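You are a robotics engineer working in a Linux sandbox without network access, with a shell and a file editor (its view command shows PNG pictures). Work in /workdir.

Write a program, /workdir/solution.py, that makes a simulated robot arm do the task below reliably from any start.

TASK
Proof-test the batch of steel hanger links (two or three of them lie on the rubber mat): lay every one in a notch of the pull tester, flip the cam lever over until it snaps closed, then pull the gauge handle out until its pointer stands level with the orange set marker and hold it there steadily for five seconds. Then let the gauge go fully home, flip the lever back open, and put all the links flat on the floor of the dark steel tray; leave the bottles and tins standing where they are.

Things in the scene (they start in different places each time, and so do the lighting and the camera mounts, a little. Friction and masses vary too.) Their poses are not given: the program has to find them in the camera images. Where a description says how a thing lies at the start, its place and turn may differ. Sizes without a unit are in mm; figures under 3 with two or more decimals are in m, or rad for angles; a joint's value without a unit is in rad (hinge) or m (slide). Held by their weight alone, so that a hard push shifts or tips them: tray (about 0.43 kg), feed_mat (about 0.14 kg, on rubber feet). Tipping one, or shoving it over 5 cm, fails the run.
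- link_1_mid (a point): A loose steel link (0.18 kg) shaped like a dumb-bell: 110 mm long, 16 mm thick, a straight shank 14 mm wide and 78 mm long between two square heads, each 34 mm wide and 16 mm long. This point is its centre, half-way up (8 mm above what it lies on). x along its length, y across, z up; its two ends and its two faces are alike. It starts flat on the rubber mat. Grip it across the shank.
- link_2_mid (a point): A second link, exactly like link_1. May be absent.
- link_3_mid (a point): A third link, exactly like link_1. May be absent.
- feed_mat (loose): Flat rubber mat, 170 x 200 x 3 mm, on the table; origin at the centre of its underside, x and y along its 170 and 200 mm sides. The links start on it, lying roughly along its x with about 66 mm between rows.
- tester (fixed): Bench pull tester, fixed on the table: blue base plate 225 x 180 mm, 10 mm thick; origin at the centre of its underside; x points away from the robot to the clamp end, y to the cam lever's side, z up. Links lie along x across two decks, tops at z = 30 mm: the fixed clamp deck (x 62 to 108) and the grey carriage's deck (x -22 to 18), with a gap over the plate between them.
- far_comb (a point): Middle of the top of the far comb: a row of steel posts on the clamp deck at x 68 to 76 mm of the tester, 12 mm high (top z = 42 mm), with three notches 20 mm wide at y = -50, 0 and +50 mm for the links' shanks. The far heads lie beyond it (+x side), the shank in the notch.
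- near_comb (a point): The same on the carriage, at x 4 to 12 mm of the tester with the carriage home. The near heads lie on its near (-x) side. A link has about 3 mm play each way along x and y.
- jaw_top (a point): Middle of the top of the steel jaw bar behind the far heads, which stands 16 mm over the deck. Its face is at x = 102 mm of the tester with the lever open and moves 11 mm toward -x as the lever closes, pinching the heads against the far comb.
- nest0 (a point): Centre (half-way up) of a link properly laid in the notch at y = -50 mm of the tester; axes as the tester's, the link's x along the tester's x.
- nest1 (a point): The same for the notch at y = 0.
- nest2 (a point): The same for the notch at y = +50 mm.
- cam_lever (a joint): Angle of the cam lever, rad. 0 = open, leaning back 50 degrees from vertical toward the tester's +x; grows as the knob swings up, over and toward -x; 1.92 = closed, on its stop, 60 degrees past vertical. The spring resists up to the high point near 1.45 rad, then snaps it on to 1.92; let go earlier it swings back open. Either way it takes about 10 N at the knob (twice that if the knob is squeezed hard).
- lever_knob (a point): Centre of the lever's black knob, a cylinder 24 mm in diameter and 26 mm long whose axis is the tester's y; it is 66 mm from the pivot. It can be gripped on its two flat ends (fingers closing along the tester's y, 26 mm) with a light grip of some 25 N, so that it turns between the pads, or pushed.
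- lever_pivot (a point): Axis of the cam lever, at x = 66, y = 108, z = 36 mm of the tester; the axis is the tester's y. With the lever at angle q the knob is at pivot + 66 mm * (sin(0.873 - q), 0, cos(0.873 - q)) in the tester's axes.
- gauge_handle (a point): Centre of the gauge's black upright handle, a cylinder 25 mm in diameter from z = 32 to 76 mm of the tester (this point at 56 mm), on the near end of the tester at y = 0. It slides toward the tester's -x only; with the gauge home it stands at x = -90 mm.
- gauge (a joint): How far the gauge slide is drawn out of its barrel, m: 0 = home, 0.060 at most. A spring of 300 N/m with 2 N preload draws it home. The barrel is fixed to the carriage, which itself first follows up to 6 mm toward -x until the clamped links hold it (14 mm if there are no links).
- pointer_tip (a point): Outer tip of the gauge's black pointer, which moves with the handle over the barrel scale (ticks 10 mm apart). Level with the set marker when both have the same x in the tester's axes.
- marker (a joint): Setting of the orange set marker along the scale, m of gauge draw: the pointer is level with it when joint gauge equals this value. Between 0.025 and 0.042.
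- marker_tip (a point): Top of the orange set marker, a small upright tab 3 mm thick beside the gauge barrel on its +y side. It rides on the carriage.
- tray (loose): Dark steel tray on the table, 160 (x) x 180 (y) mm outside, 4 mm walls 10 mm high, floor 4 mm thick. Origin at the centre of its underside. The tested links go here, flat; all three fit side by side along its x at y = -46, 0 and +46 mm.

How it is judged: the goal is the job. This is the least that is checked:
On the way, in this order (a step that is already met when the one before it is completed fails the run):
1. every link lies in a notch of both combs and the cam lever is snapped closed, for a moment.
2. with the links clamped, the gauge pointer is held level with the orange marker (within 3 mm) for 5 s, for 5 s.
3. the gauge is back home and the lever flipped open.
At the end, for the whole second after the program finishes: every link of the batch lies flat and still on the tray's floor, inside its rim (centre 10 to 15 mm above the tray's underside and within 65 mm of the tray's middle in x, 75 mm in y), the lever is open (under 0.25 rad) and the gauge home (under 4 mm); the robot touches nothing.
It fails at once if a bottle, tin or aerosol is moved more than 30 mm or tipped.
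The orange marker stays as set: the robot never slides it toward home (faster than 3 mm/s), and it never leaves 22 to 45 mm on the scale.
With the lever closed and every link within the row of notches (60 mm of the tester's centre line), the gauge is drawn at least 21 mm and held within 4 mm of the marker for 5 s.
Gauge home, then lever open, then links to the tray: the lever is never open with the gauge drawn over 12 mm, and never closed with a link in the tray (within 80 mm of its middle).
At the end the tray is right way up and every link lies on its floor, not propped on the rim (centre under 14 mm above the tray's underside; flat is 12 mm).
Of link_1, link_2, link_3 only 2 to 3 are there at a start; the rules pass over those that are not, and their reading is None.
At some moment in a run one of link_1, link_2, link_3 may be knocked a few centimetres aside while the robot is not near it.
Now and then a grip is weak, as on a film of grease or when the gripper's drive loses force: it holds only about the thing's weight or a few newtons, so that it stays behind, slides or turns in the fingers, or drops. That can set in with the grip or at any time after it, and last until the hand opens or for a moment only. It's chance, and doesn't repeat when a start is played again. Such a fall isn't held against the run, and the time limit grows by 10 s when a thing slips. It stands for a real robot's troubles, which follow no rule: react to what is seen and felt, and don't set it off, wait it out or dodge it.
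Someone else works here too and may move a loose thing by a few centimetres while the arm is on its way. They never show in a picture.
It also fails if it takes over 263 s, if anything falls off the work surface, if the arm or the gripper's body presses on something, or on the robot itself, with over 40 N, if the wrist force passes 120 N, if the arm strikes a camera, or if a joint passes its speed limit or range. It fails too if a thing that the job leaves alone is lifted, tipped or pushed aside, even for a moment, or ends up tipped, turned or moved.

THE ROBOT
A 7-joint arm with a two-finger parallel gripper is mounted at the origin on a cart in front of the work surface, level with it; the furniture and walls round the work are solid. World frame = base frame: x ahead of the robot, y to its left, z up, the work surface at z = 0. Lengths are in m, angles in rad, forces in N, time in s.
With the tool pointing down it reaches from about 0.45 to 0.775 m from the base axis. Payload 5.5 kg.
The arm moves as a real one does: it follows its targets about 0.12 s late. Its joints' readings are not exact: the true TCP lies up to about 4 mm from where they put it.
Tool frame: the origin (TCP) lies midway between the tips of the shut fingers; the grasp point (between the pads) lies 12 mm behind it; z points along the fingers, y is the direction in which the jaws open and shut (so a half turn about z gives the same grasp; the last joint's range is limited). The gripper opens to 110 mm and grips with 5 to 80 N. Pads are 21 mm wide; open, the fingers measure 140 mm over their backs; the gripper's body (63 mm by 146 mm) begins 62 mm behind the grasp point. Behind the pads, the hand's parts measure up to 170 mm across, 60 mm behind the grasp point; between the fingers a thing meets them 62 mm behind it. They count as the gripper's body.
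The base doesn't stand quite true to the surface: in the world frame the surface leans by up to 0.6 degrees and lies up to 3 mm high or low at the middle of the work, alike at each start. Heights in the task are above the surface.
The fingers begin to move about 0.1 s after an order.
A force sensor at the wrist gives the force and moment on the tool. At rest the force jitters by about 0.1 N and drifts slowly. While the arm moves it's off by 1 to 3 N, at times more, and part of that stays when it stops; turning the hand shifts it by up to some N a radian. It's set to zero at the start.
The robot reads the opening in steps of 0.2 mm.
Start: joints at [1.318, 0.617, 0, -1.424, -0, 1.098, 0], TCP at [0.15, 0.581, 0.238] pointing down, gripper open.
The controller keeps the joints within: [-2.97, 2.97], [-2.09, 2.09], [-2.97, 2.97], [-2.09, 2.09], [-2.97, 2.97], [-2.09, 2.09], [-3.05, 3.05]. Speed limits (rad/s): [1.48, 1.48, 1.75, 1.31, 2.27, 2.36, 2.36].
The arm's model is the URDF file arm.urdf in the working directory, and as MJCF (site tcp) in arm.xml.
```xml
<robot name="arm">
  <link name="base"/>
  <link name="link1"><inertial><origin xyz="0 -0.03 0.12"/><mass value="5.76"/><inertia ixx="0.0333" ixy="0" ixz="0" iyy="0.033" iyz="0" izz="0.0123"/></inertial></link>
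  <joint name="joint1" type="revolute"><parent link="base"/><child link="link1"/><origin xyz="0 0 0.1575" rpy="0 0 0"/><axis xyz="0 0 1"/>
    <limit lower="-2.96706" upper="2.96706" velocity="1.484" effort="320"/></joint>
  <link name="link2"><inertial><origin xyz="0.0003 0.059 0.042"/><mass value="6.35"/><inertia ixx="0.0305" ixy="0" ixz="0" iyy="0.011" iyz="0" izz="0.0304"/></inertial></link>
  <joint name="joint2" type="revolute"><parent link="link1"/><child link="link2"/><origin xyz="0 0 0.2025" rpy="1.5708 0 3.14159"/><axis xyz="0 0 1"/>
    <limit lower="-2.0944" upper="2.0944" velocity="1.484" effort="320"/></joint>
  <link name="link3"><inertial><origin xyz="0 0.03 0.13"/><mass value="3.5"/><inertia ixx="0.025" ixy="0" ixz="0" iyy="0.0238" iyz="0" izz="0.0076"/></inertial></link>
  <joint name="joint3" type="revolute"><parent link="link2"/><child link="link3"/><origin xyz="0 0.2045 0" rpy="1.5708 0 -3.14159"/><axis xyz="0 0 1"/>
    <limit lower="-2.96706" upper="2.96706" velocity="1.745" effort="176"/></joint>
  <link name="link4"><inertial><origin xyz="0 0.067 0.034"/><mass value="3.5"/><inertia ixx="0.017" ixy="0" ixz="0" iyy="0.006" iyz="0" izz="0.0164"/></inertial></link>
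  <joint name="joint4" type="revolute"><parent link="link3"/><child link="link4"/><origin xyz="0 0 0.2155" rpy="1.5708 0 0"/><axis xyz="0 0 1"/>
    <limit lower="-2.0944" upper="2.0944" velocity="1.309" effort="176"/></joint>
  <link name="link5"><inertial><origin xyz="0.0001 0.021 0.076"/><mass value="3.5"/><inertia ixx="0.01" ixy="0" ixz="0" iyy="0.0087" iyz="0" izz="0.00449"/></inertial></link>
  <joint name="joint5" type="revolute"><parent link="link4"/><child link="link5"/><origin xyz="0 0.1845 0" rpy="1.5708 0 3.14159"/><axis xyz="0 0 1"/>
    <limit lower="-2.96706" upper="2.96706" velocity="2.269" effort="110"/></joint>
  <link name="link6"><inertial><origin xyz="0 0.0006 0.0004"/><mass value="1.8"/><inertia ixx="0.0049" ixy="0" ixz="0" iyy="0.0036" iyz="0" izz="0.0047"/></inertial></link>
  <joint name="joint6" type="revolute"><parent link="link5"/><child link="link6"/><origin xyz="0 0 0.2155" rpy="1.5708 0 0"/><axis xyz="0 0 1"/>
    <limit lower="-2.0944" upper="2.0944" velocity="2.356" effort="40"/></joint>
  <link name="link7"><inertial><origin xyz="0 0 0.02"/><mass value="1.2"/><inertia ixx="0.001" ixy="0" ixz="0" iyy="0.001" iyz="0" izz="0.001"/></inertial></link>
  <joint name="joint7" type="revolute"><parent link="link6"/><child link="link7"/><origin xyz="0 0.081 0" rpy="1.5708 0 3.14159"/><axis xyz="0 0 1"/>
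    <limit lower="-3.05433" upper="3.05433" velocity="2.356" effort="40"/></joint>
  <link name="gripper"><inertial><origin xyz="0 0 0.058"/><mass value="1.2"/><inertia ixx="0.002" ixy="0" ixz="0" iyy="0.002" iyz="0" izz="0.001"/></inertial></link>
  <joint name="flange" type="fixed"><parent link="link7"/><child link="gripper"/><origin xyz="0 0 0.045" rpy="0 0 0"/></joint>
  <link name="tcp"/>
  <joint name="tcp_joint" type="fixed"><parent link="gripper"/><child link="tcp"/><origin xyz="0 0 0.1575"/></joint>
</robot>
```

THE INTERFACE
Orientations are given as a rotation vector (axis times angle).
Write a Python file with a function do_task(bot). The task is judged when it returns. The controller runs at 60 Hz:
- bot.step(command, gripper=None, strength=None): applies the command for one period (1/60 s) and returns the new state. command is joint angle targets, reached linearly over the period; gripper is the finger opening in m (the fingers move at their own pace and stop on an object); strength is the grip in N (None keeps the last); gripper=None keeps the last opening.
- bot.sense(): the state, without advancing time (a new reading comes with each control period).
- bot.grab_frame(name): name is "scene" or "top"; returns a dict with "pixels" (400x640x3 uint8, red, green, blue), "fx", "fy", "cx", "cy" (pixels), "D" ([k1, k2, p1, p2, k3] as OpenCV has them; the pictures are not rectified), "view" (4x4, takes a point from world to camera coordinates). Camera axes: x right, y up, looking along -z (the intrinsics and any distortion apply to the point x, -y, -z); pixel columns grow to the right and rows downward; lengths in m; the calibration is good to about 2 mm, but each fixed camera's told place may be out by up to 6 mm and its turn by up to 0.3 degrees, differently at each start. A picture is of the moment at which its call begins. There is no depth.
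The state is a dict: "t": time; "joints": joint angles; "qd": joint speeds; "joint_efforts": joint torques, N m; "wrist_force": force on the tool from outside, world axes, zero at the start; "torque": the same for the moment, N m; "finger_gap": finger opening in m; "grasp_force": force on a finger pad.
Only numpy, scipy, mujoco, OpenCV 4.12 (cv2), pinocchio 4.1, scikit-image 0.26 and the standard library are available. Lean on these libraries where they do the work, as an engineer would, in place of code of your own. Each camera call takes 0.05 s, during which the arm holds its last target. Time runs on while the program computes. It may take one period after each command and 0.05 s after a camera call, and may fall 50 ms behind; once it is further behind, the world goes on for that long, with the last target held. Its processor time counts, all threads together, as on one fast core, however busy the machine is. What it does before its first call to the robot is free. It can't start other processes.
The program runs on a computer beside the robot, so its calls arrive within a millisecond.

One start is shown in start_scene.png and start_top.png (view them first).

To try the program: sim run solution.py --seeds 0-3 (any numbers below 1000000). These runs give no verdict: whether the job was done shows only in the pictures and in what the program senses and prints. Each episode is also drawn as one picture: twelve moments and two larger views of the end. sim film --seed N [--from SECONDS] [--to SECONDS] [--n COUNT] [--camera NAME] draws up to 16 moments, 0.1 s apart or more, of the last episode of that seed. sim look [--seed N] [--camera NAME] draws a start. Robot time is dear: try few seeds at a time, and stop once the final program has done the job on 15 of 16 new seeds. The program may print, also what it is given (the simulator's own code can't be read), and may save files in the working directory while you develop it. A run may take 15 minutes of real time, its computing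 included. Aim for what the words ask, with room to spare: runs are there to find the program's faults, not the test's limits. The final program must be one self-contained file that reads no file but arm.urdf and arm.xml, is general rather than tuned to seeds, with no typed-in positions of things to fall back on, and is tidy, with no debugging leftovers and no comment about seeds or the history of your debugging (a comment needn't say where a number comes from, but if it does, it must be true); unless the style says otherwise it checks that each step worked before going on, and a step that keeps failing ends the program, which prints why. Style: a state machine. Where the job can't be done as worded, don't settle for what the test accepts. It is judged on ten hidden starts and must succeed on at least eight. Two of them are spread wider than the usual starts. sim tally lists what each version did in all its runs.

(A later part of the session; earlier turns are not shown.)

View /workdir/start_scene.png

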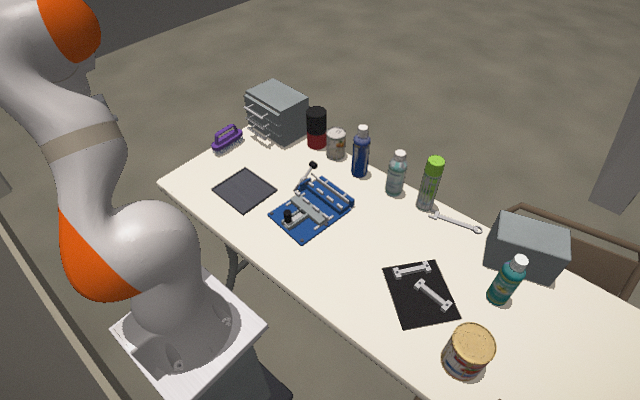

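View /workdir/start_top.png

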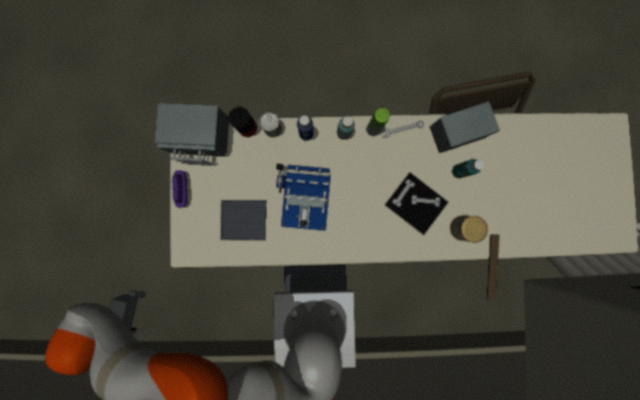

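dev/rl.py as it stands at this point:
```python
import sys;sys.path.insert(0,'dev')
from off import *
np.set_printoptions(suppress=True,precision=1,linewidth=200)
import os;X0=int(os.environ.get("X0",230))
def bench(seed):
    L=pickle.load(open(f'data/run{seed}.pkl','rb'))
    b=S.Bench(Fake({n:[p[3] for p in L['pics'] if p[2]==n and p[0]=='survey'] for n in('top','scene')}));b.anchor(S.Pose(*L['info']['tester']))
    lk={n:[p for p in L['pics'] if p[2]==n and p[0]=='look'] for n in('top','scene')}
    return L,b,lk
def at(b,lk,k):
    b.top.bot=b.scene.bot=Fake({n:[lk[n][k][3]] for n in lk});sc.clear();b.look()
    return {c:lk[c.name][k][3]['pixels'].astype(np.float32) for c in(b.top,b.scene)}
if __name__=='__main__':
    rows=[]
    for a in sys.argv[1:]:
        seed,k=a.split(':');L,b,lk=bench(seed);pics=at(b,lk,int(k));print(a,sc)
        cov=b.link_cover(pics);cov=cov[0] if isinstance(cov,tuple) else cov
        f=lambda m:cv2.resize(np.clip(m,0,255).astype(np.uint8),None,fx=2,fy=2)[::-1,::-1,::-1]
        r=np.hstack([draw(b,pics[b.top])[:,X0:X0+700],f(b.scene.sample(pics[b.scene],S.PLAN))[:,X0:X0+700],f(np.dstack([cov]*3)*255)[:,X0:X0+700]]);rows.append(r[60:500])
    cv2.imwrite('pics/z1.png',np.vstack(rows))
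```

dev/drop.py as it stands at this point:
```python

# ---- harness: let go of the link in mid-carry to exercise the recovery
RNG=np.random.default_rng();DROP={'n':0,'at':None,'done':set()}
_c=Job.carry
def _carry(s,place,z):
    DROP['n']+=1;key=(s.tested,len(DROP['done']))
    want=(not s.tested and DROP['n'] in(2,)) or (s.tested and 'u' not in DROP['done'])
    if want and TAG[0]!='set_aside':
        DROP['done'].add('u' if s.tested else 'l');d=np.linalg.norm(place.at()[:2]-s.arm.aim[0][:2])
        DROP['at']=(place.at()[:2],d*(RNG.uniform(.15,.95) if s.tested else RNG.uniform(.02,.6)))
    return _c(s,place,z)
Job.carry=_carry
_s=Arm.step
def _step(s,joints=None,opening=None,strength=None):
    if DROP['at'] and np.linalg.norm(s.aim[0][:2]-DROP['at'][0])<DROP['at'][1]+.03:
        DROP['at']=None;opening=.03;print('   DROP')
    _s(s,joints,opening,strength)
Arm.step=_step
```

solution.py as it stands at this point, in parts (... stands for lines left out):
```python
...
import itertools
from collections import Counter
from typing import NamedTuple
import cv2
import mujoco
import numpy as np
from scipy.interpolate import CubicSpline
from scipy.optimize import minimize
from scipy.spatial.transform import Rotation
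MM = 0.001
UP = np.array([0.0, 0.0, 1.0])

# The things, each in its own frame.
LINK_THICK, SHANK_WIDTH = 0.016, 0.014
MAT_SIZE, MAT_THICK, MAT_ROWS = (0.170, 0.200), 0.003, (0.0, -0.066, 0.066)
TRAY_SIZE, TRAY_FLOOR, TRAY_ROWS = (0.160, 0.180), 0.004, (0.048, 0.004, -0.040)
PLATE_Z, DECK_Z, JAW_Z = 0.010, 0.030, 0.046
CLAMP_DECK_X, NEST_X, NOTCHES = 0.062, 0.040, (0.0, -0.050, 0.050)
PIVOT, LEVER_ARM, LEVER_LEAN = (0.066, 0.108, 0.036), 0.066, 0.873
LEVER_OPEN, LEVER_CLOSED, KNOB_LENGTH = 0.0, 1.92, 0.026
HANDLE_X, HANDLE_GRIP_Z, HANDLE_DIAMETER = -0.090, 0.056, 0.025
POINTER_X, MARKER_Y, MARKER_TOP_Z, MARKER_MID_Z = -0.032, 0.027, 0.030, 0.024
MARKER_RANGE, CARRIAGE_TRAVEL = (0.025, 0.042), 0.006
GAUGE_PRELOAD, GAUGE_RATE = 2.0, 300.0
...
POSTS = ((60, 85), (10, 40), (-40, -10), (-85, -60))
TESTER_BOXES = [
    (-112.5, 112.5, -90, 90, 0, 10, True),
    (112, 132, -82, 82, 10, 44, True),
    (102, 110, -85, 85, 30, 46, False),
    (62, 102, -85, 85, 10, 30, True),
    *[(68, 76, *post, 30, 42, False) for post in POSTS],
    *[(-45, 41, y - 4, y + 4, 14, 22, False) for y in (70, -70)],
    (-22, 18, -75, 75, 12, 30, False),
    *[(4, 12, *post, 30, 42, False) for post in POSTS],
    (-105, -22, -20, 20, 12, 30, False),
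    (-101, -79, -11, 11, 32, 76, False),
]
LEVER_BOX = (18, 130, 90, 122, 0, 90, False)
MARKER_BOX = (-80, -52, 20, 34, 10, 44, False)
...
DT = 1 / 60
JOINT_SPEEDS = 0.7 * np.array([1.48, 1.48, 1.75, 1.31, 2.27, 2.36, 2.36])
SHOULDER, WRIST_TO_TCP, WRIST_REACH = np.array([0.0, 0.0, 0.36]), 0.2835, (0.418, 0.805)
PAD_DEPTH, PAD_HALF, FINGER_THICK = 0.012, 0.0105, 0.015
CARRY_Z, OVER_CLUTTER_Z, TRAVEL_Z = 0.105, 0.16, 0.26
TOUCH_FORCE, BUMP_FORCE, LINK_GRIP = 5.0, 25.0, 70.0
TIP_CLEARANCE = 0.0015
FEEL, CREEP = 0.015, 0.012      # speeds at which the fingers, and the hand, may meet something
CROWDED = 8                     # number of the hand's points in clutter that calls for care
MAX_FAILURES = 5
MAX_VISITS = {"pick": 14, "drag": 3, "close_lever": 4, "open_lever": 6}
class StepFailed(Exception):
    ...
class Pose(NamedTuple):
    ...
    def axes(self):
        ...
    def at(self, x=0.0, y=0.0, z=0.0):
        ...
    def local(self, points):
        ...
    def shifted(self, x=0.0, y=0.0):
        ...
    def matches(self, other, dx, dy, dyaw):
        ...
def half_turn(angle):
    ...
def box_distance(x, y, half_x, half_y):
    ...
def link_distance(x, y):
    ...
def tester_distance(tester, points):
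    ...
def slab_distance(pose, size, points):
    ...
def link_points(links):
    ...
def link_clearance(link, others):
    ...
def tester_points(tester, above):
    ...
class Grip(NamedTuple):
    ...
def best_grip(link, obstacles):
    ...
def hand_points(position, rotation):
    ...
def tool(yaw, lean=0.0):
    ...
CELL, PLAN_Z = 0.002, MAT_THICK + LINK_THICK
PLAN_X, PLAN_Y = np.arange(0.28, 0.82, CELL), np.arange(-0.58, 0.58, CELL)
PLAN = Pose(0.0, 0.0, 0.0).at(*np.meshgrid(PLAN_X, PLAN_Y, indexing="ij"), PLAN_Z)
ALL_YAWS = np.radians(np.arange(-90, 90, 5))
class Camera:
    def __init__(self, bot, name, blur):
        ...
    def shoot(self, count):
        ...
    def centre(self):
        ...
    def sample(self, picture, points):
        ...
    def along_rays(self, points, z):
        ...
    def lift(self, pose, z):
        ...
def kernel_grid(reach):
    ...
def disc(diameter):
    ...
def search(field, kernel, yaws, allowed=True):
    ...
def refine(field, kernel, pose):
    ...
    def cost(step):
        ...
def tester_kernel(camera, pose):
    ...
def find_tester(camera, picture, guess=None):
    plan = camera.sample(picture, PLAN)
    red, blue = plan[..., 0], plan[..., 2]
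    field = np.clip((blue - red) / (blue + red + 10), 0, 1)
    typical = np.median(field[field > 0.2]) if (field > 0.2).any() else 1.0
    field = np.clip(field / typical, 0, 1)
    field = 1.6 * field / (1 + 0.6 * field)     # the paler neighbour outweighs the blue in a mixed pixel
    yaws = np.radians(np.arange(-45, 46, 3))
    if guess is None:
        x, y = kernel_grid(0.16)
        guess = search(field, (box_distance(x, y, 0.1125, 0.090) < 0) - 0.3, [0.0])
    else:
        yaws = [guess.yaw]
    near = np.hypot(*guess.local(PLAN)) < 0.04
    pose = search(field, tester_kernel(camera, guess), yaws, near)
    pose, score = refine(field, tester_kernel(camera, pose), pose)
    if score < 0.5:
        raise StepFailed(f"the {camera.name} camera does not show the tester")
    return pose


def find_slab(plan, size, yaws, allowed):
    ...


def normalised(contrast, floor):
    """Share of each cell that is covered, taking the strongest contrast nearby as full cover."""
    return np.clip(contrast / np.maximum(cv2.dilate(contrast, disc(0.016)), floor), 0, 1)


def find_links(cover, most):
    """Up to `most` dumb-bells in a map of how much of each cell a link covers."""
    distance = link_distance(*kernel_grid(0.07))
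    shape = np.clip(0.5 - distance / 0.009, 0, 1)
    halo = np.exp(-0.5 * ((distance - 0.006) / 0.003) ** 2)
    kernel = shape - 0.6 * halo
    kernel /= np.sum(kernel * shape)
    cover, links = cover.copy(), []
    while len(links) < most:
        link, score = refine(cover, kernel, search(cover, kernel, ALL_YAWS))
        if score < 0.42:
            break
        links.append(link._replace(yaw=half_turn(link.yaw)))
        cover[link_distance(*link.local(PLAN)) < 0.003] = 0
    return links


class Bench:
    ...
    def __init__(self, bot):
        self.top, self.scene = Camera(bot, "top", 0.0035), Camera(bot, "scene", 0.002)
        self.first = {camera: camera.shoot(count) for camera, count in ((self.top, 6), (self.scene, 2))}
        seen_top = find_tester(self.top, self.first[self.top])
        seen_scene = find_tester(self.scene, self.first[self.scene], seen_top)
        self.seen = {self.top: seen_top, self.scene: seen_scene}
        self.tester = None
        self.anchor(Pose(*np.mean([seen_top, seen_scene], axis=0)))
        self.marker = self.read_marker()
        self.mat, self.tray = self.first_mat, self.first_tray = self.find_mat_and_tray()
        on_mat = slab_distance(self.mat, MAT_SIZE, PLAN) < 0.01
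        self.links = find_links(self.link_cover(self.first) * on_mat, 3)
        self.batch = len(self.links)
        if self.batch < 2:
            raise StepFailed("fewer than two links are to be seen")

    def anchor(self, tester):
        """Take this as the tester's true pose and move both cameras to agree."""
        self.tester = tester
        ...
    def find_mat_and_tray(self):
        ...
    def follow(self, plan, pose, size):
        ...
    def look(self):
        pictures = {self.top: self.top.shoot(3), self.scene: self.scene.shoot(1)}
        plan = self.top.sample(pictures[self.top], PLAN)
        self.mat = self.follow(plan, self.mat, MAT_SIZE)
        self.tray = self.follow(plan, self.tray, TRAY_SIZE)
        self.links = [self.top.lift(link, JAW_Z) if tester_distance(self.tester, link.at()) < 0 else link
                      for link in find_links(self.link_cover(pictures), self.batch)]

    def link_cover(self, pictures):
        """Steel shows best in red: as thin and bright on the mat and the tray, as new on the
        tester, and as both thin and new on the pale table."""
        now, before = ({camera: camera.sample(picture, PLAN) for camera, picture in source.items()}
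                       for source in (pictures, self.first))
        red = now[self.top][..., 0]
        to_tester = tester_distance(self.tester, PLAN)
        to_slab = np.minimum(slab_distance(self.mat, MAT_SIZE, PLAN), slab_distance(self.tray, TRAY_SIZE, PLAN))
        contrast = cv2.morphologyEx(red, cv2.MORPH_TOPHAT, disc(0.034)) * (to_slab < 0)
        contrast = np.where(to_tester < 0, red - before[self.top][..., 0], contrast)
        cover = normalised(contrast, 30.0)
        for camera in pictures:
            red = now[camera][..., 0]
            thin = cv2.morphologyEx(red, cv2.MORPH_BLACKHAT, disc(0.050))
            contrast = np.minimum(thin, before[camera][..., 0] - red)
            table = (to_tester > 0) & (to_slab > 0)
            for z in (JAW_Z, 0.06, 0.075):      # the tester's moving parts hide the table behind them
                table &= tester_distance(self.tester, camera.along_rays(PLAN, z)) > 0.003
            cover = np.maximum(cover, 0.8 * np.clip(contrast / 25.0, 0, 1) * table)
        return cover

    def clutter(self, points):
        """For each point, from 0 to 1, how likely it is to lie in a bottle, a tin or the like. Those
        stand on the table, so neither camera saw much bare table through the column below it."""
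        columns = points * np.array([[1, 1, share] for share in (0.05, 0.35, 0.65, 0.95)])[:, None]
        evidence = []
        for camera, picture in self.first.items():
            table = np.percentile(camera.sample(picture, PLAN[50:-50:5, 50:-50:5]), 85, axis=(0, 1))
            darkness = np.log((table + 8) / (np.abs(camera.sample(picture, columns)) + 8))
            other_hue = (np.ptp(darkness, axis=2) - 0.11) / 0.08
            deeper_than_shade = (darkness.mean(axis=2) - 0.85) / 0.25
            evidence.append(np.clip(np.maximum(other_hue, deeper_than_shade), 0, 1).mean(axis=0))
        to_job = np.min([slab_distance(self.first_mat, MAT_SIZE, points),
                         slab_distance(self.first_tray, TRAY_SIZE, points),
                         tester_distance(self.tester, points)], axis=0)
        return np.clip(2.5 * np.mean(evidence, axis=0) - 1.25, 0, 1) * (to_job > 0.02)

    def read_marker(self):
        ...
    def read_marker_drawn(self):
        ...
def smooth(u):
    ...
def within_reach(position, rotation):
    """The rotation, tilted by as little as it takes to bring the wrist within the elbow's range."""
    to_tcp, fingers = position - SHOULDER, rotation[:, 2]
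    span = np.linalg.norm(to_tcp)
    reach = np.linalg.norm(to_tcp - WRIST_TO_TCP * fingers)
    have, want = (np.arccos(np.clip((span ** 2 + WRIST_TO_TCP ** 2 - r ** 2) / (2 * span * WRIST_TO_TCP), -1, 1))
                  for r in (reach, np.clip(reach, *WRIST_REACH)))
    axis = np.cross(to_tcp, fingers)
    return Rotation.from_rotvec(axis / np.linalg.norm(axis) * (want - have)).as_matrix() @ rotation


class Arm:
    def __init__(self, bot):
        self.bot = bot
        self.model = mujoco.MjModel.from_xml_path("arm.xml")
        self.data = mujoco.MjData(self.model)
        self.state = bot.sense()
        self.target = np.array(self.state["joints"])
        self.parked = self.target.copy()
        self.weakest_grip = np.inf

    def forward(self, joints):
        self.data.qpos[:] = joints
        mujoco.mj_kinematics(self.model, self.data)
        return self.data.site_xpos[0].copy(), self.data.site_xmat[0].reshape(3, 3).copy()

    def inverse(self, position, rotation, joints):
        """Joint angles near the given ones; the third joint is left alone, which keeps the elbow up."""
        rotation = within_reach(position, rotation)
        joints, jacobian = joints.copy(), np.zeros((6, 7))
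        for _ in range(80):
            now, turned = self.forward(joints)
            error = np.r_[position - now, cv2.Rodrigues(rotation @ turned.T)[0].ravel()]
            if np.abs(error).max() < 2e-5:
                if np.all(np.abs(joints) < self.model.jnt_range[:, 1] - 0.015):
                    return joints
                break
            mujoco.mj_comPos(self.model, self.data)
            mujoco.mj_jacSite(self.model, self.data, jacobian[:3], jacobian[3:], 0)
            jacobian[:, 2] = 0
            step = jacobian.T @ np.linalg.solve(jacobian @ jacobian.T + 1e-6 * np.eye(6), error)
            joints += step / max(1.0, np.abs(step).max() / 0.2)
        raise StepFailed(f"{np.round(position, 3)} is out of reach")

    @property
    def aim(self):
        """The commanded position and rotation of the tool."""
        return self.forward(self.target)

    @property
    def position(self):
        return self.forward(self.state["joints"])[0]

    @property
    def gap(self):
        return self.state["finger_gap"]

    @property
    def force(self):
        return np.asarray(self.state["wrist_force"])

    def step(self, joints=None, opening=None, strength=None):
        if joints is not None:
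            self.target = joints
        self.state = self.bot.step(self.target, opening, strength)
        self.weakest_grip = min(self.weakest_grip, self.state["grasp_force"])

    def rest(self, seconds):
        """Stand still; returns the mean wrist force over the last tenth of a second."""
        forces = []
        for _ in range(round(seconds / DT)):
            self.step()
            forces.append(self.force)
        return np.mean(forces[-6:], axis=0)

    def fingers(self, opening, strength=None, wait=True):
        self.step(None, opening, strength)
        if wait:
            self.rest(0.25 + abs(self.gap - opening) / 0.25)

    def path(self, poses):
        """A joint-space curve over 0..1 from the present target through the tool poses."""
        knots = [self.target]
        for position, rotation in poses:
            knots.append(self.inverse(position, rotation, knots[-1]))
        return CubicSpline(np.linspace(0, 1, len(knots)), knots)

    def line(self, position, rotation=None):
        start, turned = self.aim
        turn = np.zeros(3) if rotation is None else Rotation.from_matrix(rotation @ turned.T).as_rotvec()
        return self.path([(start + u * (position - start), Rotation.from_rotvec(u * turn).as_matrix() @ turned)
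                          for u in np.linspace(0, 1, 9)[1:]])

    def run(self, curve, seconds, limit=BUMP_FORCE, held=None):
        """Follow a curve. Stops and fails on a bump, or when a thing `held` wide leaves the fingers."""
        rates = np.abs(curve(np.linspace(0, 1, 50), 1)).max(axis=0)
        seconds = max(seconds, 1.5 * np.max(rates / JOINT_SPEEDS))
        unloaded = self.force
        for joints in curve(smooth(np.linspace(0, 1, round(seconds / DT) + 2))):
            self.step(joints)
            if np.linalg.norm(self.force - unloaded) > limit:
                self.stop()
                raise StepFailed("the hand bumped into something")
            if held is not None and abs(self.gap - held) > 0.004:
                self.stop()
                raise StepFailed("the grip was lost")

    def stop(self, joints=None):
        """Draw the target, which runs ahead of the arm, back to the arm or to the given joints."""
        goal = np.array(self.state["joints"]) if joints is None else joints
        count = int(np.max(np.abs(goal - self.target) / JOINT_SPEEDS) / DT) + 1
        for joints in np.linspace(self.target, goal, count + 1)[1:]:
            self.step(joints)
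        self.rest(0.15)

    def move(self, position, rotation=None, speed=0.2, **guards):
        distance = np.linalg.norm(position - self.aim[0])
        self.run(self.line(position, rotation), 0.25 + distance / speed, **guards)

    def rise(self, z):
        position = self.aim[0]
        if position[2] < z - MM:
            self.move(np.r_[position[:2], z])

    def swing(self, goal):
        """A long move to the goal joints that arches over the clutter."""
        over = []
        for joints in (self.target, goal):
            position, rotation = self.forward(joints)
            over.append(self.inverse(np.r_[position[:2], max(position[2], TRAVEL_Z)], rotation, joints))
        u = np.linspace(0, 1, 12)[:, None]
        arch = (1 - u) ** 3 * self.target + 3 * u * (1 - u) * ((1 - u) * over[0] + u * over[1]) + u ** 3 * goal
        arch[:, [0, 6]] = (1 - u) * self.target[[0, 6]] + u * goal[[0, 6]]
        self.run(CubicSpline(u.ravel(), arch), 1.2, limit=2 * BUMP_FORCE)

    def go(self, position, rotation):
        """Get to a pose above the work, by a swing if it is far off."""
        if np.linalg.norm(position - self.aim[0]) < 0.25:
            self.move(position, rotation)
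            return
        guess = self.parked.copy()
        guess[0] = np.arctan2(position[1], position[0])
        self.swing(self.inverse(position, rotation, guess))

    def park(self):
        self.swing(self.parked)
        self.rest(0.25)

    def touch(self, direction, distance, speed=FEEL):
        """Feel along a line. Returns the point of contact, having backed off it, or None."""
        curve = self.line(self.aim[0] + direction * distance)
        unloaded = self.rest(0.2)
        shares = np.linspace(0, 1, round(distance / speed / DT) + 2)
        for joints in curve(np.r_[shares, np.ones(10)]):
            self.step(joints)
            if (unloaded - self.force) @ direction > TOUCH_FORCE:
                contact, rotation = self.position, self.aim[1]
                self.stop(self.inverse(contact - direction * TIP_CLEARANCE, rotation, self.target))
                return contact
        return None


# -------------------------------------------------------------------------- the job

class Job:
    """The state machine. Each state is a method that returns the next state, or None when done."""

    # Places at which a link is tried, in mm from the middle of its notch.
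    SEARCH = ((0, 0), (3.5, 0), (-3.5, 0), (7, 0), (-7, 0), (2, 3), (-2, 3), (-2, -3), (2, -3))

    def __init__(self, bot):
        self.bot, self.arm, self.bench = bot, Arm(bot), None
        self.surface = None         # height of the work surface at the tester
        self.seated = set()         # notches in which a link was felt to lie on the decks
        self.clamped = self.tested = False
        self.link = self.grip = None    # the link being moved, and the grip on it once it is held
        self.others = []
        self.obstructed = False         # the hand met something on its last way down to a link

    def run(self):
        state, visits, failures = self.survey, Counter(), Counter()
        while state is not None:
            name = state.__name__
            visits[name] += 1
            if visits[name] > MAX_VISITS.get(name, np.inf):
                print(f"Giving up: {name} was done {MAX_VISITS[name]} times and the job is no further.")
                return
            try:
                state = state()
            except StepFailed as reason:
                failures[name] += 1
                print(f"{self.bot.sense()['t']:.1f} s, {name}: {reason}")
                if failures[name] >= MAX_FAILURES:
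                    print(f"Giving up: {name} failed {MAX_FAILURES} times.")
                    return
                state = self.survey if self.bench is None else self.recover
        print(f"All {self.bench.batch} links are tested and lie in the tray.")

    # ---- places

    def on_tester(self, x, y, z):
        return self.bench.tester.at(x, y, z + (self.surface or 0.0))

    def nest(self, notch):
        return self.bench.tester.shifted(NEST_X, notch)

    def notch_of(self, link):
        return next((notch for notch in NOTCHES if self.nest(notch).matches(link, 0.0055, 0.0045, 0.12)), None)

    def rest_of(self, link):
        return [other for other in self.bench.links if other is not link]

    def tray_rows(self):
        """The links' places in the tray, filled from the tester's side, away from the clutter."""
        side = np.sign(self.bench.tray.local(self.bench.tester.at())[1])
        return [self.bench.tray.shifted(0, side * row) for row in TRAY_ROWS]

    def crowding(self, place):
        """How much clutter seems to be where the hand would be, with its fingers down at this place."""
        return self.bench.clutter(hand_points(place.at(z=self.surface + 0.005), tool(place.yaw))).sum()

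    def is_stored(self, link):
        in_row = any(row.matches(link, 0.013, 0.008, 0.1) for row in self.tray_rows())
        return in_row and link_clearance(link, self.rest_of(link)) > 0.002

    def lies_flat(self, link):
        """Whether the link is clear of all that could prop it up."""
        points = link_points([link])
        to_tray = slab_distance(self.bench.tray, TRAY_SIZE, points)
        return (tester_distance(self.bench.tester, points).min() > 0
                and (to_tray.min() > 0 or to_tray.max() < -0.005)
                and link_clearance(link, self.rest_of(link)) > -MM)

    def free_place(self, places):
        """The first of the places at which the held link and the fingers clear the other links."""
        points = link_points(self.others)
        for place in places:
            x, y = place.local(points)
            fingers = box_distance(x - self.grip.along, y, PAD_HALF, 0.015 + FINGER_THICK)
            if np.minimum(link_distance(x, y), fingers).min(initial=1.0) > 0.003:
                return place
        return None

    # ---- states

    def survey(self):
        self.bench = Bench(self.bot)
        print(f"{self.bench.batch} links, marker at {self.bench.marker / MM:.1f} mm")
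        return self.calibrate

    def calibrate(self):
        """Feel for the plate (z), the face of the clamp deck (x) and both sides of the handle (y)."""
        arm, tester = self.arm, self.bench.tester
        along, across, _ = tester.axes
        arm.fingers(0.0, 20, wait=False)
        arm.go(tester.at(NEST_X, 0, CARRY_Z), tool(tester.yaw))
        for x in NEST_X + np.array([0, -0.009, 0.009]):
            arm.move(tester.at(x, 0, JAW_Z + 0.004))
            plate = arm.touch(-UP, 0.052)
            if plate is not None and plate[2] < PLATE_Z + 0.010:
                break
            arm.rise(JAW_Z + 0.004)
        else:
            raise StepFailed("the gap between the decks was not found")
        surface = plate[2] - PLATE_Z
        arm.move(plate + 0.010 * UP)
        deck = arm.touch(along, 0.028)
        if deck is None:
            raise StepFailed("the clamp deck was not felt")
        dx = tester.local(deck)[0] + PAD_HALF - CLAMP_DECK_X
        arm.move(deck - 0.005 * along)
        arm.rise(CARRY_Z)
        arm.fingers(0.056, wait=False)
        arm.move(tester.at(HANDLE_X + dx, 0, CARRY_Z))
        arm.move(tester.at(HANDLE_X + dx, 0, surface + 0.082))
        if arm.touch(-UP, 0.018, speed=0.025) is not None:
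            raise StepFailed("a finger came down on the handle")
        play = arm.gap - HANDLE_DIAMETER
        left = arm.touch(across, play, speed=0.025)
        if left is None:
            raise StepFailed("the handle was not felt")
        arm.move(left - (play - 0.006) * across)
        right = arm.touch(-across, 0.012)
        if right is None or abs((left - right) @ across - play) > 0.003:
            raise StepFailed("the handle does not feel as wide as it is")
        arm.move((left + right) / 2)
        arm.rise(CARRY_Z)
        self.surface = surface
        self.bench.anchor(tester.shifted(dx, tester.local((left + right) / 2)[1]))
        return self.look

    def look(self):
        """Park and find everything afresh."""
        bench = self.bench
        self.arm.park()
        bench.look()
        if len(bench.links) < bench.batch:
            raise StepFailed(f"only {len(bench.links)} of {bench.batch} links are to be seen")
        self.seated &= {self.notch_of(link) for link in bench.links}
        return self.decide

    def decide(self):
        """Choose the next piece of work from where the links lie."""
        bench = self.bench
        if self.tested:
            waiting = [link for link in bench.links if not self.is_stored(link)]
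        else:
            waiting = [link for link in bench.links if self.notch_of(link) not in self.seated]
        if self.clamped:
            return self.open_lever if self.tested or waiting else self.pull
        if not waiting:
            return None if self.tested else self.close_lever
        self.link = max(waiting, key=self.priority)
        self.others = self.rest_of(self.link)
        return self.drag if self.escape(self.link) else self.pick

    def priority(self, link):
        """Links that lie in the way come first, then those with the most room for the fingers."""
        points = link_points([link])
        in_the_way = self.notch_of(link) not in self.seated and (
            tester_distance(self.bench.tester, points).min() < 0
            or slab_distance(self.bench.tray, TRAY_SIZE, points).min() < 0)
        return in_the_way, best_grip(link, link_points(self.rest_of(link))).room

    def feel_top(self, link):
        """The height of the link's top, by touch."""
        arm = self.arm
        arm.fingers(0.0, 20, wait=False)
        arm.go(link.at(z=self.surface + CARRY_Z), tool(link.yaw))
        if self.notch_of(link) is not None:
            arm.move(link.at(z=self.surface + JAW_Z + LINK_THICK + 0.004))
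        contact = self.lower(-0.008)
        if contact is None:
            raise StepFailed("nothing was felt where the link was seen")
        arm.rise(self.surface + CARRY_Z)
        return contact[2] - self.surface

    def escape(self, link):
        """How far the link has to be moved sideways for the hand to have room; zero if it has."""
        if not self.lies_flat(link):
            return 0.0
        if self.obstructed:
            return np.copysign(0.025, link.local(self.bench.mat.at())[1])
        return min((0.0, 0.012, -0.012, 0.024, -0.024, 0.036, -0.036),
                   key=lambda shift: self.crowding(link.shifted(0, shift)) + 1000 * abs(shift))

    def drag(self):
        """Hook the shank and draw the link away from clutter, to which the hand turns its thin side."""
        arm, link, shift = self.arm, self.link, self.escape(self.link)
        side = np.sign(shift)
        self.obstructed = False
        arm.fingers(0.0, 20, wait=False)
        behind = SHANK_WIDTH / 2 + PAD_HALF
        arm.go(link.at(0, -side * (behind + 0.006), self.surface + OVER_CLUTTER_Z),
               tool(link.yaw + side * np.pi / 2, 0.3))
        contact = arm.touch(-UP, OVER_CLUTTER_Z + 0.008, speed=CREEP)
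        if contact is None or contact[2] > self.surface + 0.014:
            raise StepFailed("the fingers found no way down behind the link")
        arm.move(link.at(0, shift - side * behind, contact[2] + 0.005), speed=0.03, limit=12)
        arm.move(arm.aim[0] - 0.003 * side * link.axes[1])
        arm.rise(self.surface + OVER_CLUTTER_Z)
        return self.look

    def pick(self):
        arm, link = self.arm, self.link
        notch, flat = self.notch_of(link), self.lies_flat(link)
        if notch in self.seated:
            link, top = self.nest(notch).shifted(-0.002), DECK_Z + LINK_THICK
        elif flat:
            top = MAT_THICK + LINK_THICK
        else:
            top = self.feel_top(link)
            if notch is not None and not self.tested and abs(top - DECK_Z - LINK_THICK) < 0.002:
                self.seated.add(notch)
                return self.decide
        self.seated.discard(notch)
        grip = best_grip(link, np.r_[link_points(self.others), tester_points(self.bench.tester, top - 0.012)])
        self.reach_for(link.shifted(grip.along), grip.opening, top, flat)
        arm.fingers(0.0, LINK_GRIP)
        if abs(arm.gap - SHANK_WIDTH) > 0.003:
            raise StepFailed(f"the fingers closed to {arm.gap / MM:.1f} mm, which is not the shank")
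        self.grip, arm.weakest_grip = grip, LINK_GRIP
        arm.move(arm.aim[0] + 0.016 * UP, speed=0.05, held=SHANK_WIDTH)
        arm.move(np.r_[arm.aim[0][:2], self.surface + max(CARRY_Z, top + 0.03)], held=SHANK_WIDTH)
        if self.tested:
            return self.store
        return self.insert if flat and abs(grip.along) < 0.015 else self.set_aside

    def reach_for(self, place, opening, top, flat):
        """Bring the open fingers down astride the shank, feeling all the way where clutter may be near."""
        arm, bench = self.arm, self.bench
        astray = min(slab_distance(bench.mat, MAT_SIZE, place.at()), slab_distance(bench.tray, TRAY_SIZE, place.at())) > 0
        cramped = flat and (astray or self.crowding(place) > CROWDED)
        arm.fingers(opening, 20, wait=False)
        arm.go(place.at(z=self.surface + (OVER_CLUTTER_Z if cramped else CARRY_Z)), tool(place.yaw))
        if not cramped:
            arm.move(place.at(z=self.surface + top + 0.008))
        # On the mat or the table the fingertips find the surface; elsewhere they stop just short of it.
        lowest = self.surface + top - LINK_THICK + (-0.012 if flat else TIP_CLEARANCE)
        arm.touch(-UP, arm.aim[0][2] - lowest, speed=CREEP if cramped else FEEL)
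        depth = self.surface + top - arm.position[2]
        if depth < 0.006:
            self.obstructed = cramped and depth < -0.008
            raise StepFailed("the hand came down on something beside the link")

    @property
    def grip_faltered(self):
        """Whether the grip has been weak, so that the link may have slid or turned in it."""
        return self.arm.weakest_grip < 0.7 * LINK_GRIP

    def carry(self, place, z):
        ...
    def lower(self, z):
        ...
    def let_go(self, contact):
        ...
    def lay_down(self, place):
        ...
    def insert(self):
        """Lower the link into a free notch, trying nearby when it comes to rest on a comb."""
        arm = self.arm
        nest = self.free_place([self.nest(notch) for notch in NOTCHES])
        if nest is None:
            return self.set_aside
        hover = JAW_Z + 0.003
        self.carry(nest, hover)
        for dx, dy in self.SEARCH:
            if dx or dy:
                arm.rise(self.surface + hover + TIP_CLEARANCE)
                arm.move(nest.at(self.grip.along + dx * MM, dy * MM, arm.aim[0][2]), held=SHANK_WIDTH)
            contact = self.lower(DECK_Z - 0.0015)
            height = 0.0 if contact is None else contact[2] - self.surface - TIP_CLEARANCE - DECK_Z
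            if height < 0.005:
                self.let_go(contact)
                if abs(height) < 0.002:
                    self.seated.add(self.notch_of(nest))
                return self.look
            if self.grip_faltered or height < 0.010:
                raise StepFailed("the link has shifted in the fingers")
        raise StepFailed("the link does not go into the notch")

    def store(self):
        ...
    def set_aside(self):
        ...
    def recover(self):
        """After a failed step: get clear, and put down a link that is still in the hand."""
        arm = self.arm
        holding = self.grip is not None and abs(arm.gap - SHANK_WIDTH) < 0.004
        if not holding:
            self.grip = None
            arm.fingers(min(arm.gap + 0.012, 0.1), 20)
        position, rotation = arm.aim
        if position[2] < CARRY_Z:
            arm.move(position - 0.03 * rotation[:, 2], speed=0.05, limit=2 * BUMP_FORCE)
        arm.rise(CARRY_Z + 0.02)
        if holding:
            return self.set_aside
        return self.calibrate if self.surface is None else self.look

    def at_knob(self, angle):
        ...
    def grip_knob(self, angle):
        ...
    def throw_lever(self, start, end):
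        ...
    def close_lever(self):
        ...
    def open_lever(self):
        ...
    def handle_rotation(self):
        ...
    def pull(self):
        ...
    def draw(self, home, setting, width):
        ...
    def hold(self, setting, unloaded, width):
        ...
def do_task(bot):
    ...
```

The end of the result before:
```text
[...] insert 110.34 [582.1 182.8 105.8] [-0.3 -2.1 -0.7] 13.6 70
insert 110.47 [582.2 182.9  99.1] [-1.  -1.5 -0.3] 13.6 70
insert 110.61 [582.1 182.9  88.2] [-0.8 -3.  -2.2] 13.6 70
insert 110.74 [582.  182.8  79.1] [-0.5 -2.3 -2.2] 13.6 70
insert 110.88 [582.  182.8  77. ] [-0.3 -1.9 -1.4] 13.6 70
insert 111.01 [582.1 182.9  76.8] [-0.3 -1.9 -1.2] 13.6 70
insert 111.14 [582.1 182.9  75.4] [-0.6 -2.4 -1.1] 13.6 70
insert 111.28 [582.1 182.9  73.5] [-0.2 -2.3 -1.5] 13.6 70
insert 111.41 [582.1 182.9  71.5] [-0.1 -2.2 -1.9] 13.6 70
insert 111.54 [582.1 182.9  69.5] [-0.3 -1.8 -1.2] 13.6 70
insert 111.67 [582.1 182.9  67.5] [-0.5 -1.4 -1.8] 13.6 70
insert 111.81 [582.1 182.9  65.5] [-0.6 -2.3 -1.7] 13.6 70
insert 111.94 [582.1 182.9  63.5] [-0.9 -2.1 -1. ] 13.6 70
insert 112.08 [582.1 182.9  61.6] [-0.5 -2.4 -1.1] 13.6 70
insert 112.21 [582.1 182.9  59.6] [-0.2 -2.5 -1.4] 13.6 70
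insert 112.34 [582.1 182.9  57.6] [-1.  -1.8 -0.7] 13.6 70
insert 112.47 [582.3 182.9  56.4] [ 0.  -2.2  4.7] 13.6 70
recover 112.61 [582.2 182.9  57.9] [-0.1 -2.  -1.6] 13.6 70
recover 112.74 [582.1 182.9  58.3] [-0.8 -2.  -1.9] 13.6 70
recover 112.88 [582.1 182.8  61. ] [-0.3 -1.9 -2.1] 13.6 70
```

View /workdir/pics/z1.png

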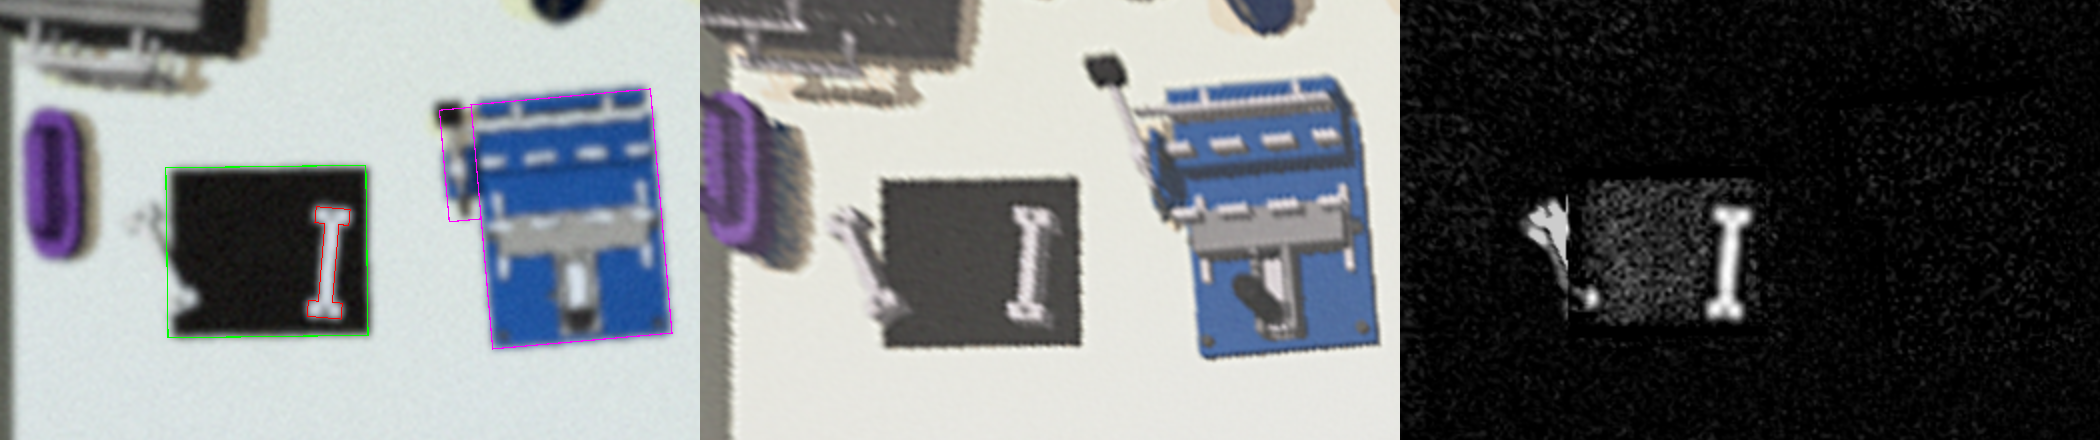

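```bash
cd /workdir; python - <<'E'
exec(open('dev/ed.py').read())
rep("def find_links(cover, most):","def find_links(cover, most, least_score):")
rep("if score < 0.42:","if score < least_score:")
rep('''def find_links(''','''def hue(colours):
    """How blue rather than red the colours are, whatever their brightness."""
    return np.log((np.abs(colours[..., 2]) + 8) / (np.abs(colours[..., 0]) + 8))


def find_links(''')
rep('''        self.links = find_links(self.link_cover(self.first) * on_mat, 3)
''','''        self.links = find_links(self.slab_cover(self.top, self.first[self.top]) * on_mat, 3, 0.55)
''')
rep('''            raise StepFailed("fewer than two links are to be seen")
''','''            raise StepFailed("fewer than two links are to be seen")
        steel = link_points(self.links)[None] + PLAN_Z * UP
        self.steel_hue = {camera: np.median(hue(camera.sample(picture, steel)))
                          for camera, picture in self.first.items()}
''')
rep("self.link_cover(pictures), self.batch)]","self.link_cover(pictures), self.batch, 0.3)]")
between("    def link_cover(","    def clutter(",'''    def slabs_distance(self, points):
        return np.minimum(slab_distance(self.mat, MAT_SIZE, points), slab_distance(self.tray, TRAY_SIZE, points))

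    def slab_cover(self, camera, picture):
        """On the mat and the tray a link is thin and bright. Steel shows best in red."""
        red = camera.sample(picture, PLAN)[..., 0]
        inside = self.slabs_distance(camera.along_rays(PLAN, TRAY_FLOOR)) < -0.005
        floor = cv2.dilate(cv2.erode(np.where(inside, red, 255), disc(0.034)) * inside, disc(0.034))
        return normalised((red - floor) * inside, 30.0)

    def tester_cover(self, picture):
        """On the tester a link is brighter than what was there at the start."""
        change = self.top.sample(picture - self.first[self.top], PLAN)[..., 0]
        return normalised(change * (tester_distance(self.tester, PLAN) < 0), 30.0)

    def table_cover(self, camera, picture):
        """On the pale table a link is darker than before and, unlike its shadow, has the hue of steel."""
        middle = PLAN * (1, 1, 0.6)     # its sides show too, so it is sought below its top
        now, before = camera.sample(picture, middle), camera.sample(self.first[camera], middle)
        table = self.slabs_distance(camera.along_rays(middle, TRAY_FLOOR)) > 0.007
        for z in (0.0, 0.025, 0.05, 0.075):
            table &= tester_distance(self.tester, camera.along_rays(middle, z)) > 0.002
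        darker = np.clip((before - now)[..., 0] / 20.0 - 0.2, 0, 1)
        return darker * np.clip(1.5 - (self.steel_hue[camera] - hue(now)) / 0.06, 0, 1) * table

    def link_cover(self, pictures):
        """How much of each cell of the plan a link covers. The top camera is the more exact; the
        scene camera fills in along the edges of the mat and the tray, and on the table."""
        top, scene = pictures[self.top], pictures[self.scene]
        return np.max([self.slab_cover(self.top, top), self.tester_cover(top),
                       self.slab_cover(self.scene, scene) * (self.slabs_distance(PLAN) > -0.006) * 0.8,
                       self.table_cover(self.top, top) * 0.6, self.table_cover(self.scene, scene) * 0.8], axis=0)

    def depth_in_job_area(self, point):
        """How far the point lies inside the outline drawn round the mat, the tester and the tray."""
        corners = [pose.at(sx * size[0] / 2, sy * size[1] / 2)[:2] for sx in (-1, 1) for sy in (-1, 1)
                   for pose, size in ((self.first_mat, MAT_SIZE), (self.first_tray, TRAY_SIZE), (self.tester, PLATE_SIZE))]
        return cv2.pointPolygonTest(cv2.convexHull(np.float32(corners)), tuple(point[:2]), True)

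''')
rep("PLATE_Z, DECK_Z, JAW_Z = 0.010,","PLATE_SIZE, PLATE_Z, DECK_Z, JAW_Z = (0.225, 0.180), 0.010,")
rep("(box_distance(x, y, 0.1125, 0.090) < 0)","(box_distance(x, y, PLATE_SIZE[0] / 2, PLATE_SIZE[1] / 2) < 0)")
between("        arm, bench = self.arm, self.bench\n        astray","        arm.fingers(opening, 20",'''        arm = self.arm
        cramped = flat and (self.bench.depth_in_job_area(place.at()) < 0.02 or self.crowding(place) > CROWDED)
''')
rep("abs(self.gap - held) > 0.004","self.gap < held - 0.004")
rep('''        if abs(arm.gap - SHANK_WIDTH) > 0.003:
''','''        if not self.on_shank:
''')
rep("holding = self.grip is not None and abs(arm.gap - SHANK_WIDTH) < 0.004","holding = self.grip is not None and self.on_shank")
rep('''    @property
    def grip_faltered''','''    @property
    def on_shank(self):
        """Whether the fingers are as far apart as on the shank, be it square or rolled."""
        return SHANK_WIDTH - 0.003 < self.arm.gap < np.hypot(SHANK_WIDTH, LINK_THICK) + MM

    @property
    def grip_faltered''')
rep("        self.reach_for(link.shifted(grip.along), grip.opening, top, flat)\n",'''        aside = (0.0, 0.005, -0.005)[self.misses % 3]
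        self.misses += 1
        self.reach_for(link.shifted(grip.along, aside), grip.opening, top, flat)
''')
rep("self.grip, arm.weakest_grip = grip, LINK_GRIP","self.grip, self.misses, arm.weakest_grip = grip, 0, LINK_GRIP")
rep("        self.obstructed = False         #","        self.misses = 0                 # tries in a row that did not get hold of a link\n        self.obstructed = False         #")
save()
s=open('dev/drop.py').read()
s=s.replace("opening=.03;print('   DROP')","opening=.022;DROP['t']=s.state['t'];print('   DROP')\n    if DROP.get('t') and s.state['t']>DROP['t']+.3: DROP['t']=None;opening=0.")
open('dev/drop.py','w').write(s)
E
X0=100 python dev/rl.py 7:2 2:-1 8:-1 121:2 121:8
```

View /workdir/pics/z1.png

```text
7:2 [0.28, 0.34, 0.85, 0.82, 0.77]
2:-1 [0.28, 0.31, 0.91, 0.86, 0.84]
8:-1 [0.28, 0.33, 0.89, 0.55]
121:2 [0.29, 0.33, 0.91, 0.87, 0.85]
121:8 [0.3, 0.33, 0.87, 0.81, 0.77]
```

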